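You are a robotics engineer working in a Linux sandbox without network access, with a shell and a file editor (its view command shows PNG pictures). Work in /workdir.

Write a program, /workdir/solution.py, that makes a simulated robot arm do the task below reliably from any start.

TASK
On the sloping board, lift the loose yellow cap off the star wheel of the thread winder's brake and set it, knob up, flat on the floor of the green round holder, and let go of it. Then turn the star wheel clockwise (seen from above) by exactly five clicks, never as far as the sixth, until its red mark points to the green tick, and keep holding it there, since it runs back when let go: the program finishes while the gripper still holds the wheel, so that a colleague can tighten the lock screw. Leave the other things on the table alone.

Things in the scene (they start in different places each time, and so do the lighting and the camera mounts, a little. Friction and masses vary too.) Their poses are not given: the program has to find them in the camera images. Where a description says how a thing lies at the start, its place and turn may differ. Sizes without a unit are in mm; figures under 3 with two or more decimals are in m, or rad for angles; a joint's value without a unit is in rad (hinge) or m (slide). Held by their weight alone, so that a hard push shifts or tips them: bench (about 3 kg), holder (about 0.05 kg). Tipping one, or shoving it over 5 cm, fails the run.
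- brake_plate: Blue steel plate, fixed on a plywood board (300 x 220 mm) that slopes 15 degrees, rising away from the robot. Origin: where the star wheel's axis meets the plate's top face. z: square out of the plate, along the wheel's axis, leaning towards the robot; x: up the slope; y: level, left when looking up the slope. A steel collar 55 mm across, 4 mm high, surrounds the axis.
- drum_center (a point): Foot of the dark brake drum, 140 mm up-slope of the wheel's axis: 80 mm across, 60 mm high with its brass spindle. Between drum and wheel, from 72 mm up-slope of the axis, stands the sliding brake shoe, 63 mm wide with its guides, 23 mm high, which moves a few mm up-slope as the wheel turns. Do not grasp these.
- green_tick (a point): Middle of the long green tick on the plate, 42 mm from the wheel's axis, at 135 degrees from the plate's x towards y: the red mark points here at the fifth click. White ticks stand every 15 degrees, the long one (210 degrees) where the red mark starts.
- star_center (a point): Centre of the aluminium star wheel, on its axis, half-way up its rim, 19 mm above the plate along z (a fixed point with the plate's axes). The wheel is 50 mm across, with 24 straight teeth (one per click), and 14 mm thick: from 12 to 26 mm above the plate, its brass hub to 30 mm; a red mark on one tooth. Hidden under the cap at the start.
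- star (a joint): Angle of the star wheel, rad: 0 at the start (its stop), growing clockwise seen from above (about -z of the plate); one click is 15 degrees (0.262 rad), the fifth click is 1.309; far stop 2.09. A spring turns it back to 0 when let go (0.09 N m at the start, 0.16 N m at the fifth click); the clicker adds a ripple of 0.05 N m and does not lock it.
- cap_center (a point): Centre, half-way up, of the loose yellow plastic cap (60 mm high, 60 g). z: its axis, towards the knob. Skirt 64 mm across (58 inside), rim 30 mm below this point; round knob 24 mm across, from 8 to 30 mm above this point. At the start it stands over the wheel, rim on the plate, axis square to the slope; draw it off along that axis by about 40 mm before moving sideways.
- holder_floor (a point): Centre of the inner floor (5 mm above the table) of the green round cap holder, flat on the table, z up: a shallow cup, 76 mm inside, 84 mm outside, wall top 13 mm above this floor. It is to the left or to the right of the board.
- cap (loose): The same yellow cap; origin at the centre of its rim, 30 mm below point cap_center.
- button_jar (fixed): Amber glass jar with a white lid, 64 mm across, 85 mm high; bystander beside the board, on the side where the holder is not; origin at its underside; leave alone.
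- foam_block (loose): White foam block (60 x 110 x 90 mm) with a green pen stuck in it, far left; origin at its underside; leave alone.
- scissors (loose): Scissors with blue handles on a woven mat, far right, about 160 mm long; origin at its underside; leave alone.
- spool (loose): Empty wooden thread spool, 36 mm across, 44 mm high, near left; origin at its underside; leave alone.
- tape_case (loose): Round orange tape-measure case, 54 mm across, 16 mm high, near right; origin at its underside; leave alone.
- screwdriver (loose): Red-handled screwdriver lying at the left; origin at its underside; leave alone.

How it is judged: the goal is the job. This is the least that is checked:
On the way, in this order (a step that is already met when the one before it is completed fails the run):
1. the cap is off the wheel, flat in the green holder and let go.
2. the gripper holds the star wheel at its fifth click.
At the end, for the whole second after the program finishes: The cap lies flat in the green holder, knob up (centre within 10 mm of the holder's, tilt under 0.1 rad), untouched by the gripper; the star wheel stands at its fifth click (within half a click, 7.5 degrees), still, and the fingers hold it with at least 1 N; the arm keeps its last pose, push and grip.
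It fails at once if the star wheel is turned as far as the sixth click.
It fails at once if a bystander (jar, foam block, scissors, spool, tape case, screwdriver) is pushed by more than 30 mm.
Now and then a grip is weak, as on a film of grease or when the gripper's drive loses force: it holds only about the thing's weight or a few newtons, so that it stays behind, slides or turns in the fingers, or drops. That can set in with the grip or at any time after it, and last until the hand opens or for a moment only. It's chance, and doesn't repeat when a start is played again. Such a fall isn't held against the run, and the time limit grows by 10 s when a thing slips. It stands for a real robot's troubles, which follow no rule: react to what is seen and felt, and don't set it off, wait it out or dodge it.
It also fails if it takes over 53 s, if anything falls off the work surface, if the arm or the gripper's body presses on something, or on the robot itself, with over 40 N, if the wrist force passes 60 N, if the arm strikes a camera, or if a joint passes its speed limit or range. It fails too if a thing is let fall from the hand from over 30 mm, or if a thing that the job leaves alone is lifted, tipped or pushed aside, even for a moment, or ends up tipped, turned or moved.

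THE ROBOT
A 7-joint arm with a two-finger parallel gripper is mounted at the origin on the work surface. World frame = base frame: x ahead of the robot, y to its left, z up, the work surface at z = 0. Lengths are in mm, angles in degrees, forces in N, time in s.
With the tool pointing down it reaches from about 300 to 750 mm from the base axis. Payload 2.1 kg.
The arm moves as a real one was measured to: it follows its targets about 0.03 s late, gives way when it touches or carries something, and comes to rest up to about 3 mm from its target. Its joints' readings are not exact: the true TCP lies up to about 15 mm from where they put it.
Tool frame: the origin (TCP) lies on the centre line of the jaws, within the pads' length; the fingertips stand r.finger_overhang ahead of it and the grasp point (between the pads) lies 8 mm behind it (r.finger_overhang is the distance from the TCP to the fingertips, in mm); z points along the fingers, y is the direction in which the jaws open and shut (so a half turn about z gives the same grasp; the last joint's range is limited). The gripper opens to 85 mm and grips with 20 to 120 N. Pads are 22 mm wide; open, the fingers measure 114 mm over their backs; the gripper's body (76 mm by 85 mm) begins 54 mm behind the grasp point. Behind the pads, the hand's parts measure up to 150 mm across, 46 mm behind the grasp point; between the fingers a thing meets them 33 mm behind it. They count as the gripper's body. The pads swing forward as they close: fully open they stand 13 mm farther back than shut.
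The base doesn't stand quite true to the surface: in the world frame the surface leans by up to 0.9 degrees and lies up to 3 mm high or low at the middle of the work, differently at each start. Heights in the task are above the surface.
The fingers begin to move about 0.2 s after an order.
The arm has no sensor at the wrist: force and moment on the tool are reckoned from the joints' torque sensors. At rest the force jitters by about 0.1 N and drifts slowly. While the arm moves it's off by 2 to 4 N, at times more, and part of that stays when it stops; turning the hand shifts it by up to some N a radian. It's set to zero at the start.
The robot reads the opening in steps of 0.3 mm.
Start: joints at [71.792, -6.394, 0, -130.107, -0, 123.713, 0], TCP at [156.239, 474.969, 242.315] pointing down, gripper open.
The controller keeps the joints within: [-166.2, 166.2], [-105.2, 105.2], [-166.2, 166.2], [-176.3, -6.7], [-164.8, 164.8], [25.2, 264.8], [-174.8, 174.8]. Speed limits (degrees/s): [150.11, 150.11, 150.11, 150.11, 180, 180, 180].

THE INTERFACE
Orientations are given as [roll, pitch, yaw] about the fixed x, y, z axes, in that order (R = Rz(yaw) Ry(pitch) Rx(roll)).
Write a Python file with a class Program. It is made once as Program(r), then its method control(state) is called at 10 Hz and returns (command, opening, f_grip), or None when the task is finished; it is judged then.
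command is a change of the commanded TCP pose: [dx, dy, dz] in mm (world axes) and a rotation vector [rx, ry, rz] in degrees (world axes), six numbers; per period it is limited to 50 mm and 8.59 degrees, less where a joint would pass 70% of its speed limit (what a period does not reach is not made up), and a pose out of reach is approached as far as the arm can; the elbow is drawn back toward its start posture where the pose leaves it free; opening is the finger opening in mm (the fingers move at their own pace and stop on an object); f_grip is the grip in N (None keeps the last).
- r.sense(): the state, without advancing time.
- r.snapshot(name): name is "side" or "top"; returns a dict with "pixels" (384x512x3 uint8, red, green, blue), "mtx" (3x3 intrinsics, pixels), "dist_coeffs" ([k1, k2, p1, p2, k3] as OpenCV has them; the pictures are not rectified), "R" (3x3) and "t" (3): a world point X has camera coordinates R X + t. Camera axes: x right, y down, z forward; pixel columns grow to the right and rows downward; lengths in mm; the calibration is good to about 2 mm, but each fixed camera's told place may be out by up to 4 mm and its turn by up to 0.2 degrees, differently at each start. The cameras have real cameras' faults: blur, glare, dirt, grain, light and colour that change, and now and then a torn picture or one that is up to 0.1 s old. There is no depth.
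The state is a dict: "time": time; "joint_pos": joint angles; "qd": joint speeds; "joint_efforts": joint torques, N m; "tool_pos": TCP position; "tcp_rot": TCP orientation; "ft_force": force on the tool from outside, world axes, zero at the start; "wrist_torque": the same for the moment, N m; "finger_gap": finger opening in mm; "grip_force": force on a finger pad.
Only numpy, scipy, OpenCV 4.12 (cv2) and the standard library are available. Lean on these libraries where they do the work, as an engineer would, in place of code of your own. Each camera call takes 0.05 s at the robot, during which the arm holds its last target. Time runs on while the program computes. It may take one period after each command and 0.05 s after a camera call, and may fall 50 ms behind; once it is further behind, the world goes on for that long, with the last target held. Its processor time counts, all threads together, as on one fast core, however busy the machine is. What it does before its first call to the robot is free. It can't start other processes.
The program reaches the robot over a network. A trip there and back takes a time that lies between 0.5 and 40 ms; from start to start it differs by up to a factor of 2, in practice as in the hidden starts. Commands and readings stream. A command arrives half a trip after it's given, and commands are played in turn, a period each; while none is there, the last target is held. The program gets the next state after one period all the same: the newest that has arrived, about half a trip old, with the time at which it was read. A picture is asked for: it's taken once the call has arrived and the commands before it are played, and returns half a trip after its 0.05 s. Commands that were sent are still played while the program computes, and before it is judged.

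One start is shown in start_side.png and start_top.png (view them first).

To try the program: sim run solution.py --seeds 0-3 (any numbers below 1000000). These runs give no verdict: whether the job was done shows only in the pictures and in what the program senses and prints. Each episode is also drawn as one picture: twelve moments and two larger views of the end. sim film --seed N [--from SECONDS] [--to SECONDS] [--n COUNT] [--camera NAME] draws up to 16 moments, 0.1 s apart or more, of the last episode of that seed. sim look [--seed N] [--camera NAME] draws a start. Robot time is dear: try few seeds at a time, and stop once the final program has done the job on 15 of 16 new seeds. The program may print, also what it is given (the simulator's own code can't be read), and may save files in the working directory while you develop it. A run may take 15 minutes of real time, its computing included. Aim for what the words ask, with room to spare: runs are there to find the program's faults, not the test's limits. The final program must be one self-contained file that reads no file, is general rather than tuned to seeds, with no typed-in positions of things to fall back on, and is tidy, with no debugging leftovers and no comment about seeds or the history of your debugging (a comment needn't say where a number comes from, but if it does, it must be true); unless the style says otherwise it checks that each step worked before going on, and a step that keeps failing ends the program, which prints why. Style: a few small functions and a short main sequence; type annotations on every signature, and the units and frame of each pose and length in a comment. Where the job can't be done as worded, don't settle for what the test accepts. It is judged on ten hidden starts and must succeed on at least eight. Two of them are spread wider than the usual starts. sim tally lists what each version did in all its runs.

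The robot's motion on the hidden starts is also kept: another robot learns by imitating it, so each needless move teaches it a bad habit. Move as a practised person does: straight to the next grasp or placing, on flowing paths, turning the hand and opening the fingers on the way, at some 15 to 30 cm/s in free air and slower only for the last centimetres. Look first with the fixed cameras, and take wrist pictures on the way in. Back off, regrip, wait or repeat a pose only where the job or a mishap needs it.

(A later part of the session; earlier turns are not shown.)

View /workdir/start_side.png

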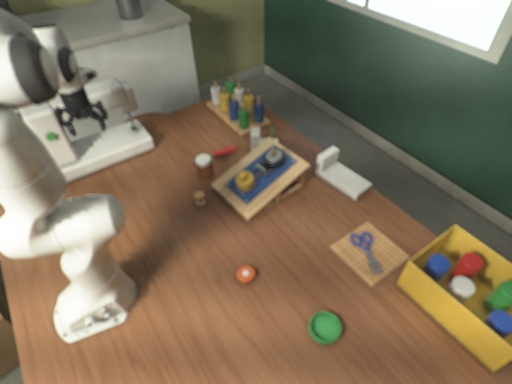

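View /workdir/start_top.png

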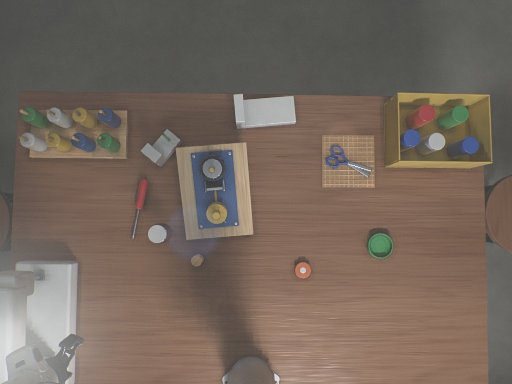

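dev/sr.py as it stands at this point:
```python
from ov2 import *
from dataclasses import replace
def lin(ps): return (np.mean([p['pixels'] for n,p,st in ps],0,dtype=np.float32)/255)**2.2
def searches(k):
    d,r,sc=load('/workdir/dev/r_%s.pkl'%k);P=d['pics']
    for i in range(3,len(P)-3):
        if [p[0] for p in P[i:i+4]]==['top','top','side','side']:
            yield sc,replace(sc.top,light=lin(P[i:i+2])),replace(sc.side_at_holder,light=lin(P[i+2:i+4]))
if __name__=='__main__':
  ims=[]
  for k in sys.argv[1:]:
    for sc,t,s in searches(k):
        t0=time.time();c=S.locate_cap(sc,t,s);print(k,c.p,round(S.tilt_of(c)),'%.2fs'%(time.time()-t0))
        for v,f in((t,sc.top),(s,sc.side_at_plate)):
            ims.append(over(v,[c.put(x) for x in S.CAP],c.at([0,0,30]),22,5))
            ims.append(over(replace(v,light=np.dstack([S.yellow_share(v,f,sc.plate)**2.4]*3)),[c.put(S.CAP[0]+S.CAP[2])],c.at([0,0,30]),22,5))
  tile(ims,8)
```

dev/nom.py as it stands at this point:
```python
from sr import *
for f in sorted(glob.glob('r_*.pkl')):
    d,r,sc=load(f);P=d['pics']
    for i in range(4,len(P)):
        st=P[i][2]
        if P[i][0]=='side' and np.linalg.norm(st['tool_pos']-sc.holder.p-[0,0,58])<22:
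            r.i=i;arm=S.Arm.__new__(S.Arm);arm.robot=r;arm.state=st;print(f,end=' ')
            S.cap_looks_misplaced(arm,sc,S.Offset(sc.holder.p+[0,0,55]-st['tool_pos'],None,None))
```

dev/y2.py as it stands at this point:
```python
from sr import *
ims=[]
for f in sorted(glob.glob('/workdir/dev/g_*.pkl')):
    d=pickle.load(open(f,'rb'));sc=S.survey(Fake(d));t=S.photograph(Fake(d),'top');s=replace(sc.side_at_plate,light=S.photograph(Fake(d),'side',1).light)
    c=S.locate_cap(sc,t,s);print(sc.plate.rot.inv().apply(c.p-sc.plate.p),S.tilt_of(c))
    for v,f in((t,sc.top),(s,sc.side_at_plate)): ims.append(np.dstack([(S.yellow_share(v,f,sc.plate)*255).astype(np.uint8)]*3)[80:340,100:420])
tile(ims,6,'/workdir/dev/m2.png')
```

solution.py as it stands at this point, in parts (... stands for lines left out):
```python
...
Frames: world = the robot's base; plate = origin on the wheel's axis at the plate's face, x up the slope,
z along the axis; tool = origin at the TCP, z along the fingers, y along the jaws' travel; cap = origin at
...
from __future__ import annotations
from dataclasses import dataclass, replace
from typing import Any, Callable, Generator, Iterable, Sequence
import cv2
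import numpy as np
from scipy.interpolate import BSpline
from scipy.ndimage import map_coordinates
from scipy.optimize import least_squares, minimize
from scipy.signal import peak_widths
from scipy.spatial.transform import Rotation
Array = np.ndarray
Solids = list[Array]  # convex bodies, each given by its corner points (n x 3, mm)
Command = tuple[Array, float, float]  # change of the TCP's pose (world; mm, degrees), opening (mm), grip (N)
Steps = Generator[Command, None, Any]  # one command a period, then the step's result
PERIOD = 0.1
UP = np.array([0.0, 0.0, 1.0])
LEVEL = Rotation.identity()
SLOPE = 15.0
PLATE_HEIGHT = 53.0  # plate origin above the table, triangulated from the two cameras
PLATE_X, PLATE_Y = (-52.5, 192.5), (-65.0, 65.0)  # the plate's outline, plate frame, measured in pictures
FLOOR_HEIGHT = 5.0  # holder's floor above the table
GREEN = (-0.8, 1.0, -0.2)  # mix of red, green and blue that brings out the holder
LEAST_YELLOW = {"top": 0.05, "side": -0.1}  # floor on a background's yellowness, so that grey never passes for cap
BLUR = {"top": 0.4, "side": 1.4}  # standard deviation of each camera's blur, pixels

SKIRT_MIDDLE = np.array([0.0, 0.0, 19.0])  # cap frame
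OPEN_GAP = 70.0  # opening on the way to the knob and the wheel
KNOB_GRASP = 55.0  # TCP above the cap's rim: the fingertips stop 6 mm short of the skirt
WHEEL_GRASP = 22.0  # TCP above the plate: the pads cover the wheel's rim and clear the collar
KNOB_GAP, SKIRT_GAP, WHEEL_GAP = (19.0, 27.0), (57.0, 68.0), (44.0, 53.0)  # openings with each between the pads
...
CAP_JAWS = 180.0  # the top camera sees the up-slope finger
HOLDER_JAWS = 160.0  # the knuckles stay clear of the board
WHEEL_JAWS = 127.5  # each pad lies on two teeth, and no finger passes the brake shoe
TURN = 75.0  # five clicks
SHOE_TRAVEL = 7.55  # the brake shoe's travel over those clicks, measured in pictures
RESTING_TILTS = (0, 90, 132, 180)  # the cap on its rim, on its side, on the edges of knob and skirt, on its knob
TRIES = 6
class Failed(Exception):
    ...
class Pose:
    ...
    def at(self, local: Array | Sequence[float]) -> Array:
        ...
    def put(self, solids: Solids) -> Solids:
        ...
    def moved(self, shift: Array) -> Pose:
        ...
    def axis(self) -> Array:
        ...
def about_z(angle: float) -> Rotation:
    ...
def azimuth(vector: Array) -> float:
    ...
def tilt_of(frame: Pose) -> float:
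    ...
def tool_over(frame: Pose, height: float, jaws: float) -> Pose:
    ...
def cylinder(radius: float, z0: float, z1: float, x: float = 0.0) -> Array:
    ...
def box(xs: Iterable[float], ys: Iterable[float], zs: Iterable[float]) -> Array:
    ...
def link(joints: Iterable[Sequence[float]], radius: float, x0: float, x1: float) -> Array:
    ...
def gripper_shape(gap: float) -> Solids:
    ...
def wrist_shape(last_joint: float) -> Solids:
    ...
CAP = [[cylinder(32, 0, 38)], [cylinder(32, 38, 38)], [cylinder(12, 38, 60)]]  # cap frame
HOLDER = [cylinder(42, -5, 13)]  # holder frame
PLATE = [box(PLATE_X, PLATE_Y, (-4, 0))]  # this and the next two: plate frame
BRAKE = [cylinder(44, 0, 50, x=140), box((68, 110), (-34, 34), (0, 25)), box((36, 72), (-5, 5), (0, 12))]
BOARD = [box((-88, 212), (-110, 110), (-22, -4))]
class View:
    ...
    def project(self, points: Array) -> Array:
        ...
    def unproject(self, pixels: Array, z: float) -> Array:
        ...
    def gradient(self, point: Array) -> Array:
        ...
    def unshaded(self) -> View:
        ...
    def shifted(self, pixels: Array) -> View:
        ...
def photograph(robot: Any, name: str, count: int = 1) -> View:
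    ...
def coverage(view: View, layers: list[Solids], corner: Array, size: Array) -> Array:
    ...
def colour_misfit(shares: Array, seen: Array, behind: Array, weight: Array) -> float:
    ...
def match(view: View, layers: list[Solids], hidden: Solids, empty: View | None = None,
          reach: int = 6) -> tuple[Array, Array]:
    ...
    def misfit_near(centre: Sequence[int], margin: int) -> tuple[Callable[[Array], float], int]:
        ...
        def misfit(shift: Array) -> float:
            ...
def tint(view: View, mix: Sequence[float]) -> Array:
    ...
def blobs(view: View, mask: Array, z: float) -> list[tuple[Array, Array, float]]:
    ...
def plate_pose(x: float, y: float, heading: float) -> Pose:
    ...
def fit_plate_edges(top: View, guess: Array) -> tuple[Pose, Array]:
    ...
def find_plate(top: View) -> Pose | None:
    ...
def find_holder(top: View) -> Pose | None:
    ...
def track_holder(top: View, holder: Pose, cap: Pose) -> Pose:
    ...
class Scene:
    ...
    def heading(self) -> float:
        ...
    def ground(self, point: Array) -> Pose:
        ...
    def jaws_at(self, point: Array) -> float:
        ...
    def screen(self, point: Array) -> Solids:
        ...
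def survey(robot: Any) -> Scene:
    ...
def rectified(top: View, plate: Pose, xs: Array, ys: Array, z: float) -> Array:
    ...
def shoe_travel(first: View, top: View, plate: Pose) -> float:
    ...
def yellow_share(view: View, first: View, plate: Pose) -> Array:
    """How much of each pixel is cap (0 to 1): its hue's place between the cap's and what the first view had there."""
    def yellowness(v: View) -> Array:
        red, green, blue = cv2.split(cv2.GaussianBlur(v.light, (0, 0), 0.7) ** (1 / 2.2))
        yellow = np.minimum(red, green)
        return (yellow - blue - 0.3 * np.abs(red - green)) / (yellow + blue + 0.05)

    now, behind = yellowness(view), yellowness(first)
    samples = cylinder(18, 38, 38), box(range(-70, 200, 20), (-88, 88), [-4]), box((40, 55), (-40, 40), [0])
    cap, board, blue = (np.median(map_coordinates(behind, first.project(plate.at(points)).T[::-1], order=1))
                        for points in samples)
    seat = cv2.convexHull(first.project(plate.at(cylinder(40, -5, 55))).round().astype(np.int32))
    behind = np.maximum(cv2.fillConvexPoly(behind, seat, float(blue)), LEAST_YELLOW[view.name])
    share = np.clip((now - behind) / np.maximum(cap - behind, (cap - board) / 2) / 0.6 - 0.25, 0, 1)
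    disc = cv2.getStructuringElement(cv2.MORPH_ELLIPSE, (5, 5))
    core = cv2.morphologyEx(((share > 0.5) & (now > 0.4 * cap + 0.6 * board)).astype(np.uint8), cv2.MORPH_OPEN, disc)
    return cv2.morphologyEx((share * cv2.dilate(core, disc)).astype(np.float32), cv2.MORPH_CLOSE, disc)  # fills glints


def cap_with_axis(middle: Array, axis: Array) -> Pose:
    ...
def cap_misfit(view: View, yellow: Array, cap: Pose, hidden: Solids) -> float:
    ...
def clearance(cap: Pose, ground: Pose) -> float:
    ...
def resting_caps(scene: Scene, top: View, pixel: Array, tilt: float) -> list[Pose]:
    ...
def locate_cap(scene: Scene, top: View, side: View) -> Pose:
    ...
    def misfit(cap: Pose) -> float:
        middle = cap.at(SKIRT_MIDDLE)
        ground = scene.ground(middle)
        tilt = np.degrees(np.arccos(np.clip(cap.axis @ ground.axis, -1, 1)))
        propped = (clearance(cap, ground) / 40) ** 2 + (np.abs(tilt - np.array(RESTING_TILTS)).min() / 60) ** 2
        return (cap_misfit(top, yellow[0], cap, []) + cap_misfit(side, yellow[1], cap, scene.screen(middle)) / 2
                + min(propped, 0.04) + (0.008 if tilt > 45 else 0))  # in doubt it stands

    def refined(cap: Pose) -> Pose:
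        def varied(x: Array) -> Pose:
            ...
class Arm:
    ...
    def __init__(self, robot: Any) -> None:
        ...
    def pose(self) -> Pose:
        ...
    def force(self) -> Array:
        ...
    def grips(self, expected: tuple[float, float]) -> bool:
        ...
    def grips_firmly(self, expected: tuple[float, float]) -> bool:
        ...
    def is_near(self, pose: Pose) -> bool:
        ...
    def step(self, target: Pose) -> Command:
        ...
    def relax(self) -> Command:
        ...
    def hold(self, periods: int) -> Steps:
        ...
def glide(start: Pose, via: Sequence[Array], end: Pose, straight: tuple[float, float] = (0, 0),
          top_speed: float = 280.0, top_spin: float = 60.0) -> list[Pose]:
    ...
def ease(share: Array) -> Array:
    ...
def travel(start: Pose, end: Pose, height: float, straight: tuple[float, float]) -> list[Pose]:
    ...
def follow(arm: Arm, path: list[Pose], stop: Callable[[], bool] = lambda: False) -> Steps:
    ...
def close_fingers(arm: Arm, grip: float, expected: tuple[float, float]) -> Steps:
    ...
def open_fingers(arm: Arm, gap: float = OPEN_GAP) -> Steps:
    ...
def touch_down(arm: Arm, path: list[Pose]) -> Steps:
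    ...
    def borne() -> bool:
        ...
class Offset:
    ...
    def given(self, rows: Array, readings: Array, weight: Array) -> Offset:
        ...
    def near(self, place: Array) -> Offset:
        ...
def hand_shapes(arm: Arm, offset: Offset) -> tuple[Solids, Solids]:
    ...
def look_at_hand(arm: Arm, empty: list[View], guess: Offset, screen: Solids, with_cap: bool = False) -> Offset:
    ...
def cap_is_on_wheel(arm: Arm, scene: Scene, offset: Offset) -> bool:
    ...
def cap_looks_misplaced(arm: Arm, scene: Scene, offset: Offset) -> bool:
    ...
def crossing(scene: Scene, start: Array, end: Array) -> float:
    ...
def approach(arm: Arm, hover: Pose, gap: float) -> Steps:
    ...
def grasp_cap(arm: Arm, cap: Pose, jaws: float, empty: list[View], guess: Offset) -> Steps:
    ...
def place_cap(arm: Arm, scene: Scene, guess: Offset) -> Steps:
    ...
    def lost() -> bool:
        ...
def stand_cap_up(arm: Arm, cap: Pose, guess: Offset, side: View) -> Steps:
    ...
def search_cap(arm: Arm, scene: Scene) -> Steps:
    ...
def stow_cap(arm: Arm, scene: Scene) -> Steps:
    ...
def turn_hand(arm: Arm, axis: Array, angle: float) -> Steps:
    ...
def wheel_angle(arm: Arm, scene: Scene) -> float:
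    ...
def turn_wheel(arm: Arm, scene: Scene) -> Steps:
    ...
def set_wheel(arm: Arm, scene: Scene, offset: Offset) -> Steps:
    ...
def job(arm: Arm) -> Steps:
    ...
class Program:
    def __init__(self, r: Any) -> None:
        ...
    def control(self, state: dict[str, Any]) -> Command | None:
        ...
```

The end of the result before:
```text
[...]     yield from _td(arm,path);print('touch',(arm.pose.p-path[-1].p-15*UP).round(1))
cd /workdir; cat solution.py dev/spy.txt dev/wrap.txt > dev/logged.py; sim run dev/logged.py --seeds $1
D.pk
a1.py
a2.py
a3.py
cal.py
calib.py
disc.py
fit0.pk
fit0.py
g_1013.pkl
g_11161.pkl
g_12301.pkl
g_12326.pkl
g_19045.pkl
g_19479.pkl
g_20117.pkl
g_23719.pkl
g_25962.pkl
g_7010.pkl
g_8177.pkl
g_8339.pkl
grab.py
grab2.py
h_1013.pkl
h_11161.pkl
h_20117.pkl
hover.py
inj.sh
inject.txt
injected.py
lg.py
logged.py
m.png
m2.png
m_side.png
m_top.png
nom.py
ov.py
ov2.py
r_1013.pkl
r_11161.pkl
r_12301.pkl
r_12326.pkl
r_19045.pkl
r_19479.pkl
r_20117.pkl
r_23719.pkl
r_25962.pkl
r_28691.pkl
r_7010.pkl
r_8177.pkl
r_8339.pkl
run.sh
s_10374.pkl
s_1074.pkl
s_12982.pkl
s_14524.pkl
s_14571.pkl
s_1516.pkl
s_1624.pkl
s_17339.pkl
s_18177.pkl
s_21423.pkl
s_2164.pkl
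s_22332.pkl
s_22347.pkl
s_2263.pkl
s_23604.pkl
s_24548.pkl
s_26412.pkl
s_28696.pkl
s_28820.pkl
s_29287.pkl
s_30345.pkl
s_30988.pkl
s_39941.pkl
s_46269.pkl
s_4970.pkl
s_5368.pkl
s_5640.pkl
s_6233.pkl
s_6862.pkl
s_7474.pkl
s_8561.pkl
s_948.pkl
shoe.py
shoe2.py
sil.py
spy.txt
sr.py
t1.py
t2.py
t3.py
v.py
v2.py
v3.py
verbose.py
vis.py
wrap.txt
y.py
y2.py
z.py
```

```bash
cd /workdir/dev && python3 sr.py 12301 12326 8177 23719 28691 && python3 nom.py
```

View /workdir/dev/m.png

```text
fits [np.float64(0.016), np.float64(0.095), np.float64(0.075), np.float64(0.096)]
12301 [ 521.4 -295.1    0.6] 1 0.62s
fits [np.float64(0.086), np.float64(0.034), np.float64(0.069), np.float64(0.08)]
12326 [357.3 284.1  31.9] 88 0.74s
fits [np.float64(0.015), np.float64(0.077), np.float64(0.068), np.float64(0.061)]
12326 [361.6 289.1   0.9] 1 0.66s
fits [np.float64(0.07), np.float64(0.067), np.float64(0.039), np.float64(0.061)]
8177 [294.8 174.1  48.9] 132 0.65s
fits [np.float64(0.081), np.float64(0.083), np.float64(0.054), np.float64(0.024)]
8177 [283.5 180.9  60.5] 178 0.67s
fits [np.float64(0.072), np.float64(0.084), np.float64(0.026), np.float64(0.063)]
8177 [297.7 174.   48.5] 132 0.68s
fits [np.float64(0.088), np.float64(0.029), np.float64(0.09), np.float64(0.086)]
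8177 [300.  171.2  32.2] 90 0.72s
fits [np.float64(0.056), np.float64(0.092), np.float64(0.08), np.float64(0.076)]
8177 [306.7 175.4   3.2] 3 0.70s
fits [np.float64(0.073), np.float64(0.108), np.float64(0.136), np.float64(0.129)]
23719 [328.9 265.4   2.6] 4 0.73s
fits [np.float64(0.543), np.float64(0.569), np.float64(0.529), np.float64(0.539)]
28691 [606.4 286.9  49.6] 132 0.76s
r_1013.pkl [-0.4 -0.2] [ 2.5 -0.2 -0.2  2.8] 0 [ 0.2 -0.2  0. ]
r_11161.pkl [-0.5  0.1] [ 2.2 -0.1 -0.1  2.5] 1 [ 0.2 -0.2  0. ]
r_12301.pkl [-0.1 -0.8] [ 3.3 -0.4 -0.4  3.5] 2 [ 0.2 -0.3  0.1]
r_12326.pkl [-0.2 -0.6] [ 1.5 -0.  -0.   2.2] 1 [ 0.2 -0.1 -0. ]
r_19045.pkl [-0.3 -0.2] [ 1.7 -0.1 -0.1  1.9] 0 [ 0.2 -0.1 -0. ]
r_19479.pkl [ 0.2 -1.2] [2.6 0.1 0.1 1.9] 3 [ 0.3 -0.2 -0. ]
r_25962.pkl [-0.3 -0.3] [ 2.5 -0.2 -0.2  2.6] 0 [ 0.3 -0.2  0. ]
r_28691.pkl [-1.9 -1.1] [ 0.3 -0.  -0.   0.3] 1 [ 0.2 -0.1 -0. ]
r_28691.pkl [-2.1 -1.1] [ 0.3 -0.  -0.   0.3] 1 [ 0.2 -0.1 -0. ]
r_7010.pkl [-0.4 -1.1] [ 2.  -0.1 -0.1  2.3] 3 [ 0.2 -0.1 -0. ]
r_8339.pkl [-0.  -0.6] [ 1.8 -0.1 -0.1  2.5] 1 [ 0.2 -0.1 -0. ]
```

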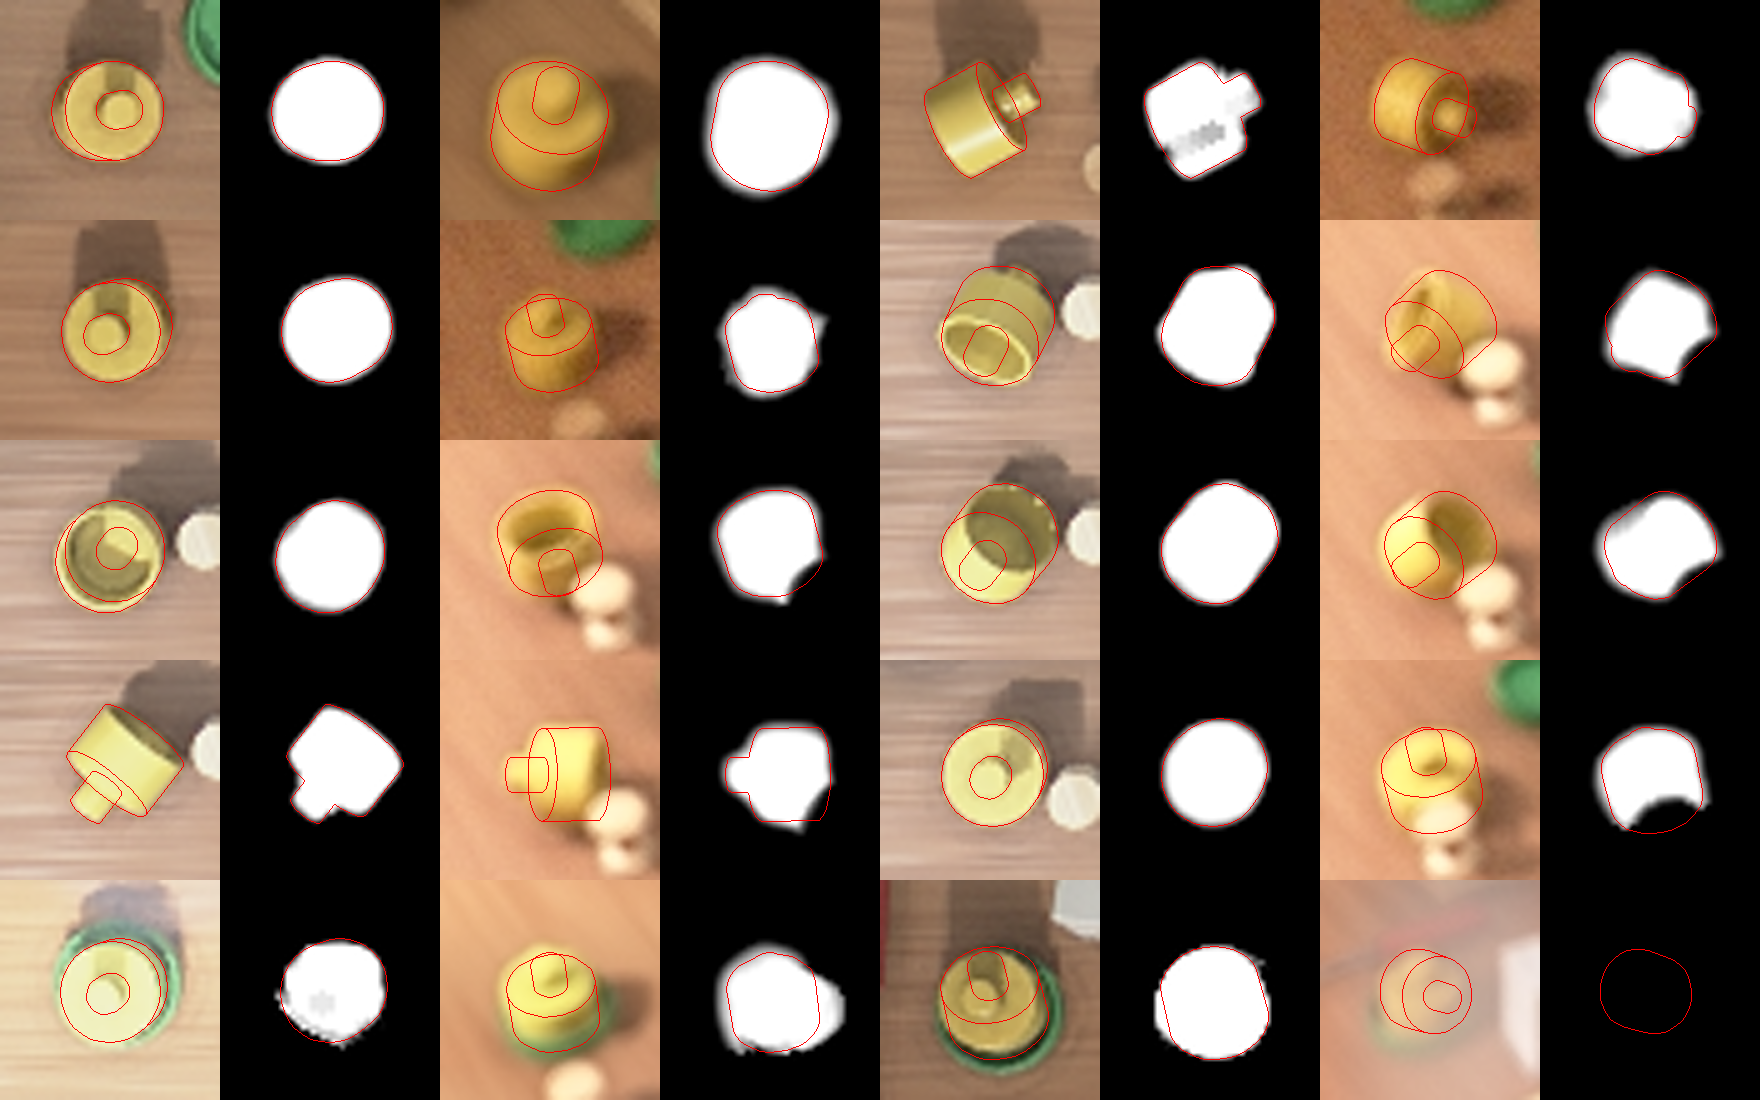

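```bash
cd /workdir && python3 - <<'E'
s=open('solution.py').read()
s=s.replace('''LEAST_YELLOW = {"top": 0.05, "side": -0.1}  # floor on a background's yellowness, so that grey never passes for cap\n''','')
s=s.replace("    behind = np.maximum(cv2.fillConvexPoly(behind, seat, float(blue)), LEAST_YELLOW[view.name])\n","    cv2.fillConvexPoly(behind, seat, float(blue))\n")
s=s.replace('''        return (cap_misfit(top, yellow[0], cap, []) + cap_misfit(side, yellow[1], cap, scene.screen(middle)) / 2
                + min(propped, 0.04) + (0.008 if tilt > 45 else 0))  # in doubt it stands
''','''        from_side = cap_misfit(side, yellow[1], cap, scene.screen(middle))
        toppled = 0.008 + 0.025 * from_side if tilt > 45 else 0  # in doubt it stands
        return cap_misfit(top, yellow[0], cap, []) + from_side / 2 + min(propped, 0.04) + toppled
''')
open('solution.py','w').write(s)
E
cd dev; python3 sr.py 12301 12326 8177 23719 28691; python3 y2.py
```

```text
fits [np.float64(0.016), np.float64(0.097), np.float64(0.077), np.float64(0.099)]
12301 [ 521.4 -295.1    0.6] 1 0.58s
fits [np.float64(0.086), np.float64(0.035), np.float64(0.07), np.float64(0.081)]
12326 [357.1 284.3  32. ] 89 0.67s
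fits [np.float64(0.015), np.float64(0.077), np.float64(0.069), np.float64(0.064)]
12326 [361.6 289.1   0.9] 1 0.59s
fits [np.float64(0.072), np.float64(0.07), np.float64(0.037), np.float64(0.065)]
8177 [294.7 174.2  48.8] 131 0.67s
fits [np.float64(0.082), np.float64(0.082), np.float64(0.045), np.float64(0.023)]
8177 [283.3 181.2  60.5] 179 0.61s
fits [np.float64(0.076), np.float64(0.086), np.float64(0.027), np.float64(0.068)]
8177 [297.7 174.1  48.8] 132 0.58s
fits [np.float64(0.085), np.float64(0.028), np.float64(0.082), np.float64(0.083)]
8177 [299.9 171.2  32.4] 91 0.56s
fits [np.float64(0.055), np.float64(0.09), np.float64(0.081), np.float64(0.075)]
8177 [306.8 175.2   3.1] 3 0.64s
fits [np.float64(0.057), np.float64(0.104), np.float64(0.108), np.float64(0.109)]
23719 [330.8 263.2   1.4] 2 0.64s
fits [np.float64(0.56), np.float64(0.607), np.float64(0.56), np.float64(0.579)]
28691 [617.7 295.5   3.1] 5 0.63s
fits [np.float64(0.028), np.float64(0.101), np.float64(0.069), np.float64(0.085)]
[2.1 0.1 1.9] 16.986967600197804
fits [np.float64(0.031), np.float64(0.098), np.float64(0.059), np.float64(0.077)]
[2.3 0.9 3. ] 17.81266166852274
fits [np.float64(0.029), np.float64(0.08), np.float64(0.051), np.float64(0.073)]
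[ 1.9 -0.   2.8] 17.09235172338565
fits [np.float64(0.031), np.float64(0.08), np.float64(0.065), np.float64(0.06)]
[0.6 1.1 2.9] 14.792712384011065
fits [np.float64(0.03), np.float64(0.089), np.float64(0.066), np.float64(0.081)]
[ 1.7 -0.5  2.4] 17.022185147126482
fits [np.float64(0.028), np.float64(0.093), np.float64(0.064), np.float64(0.082)]
[2.3 0.5 1.9] 17.0896709283386
fits [np.float64(0.029), np.float64(0.069), np.float64(0.049), np.float64(0.065)]
[2.8 1.2 3.5] 16.8866904647909
fits [np.float64(0.062), np.float64(0.137), np.float64(0.106), np.float64(0.124)]
[2.3 0.1 1.3] 16.516770908076115
fits [np.float64(0.038), np.float64(0.114), np.float64(0.069), np.float64(0.093)]
[2.8 0.4 2.2] 17.616180094955514
fits [np.float64(0.023), np.float64(0.086), np.float64(0.058), np.float64(0.063)]
[2.3 0.6 2.8] 17.46944978861368
fits [np.float64(0.03), np.float64(0.096), np.float64(0.06), np.float64(0.068)]
[ 2.3 -0.4  2.5] 16.572232836737232
fits [np.float64(0.024), np.float64(0.093), np.float64(0.059), np.float64(0.086)]
[1.1 0.5 1.4] 16.852395655502868
```

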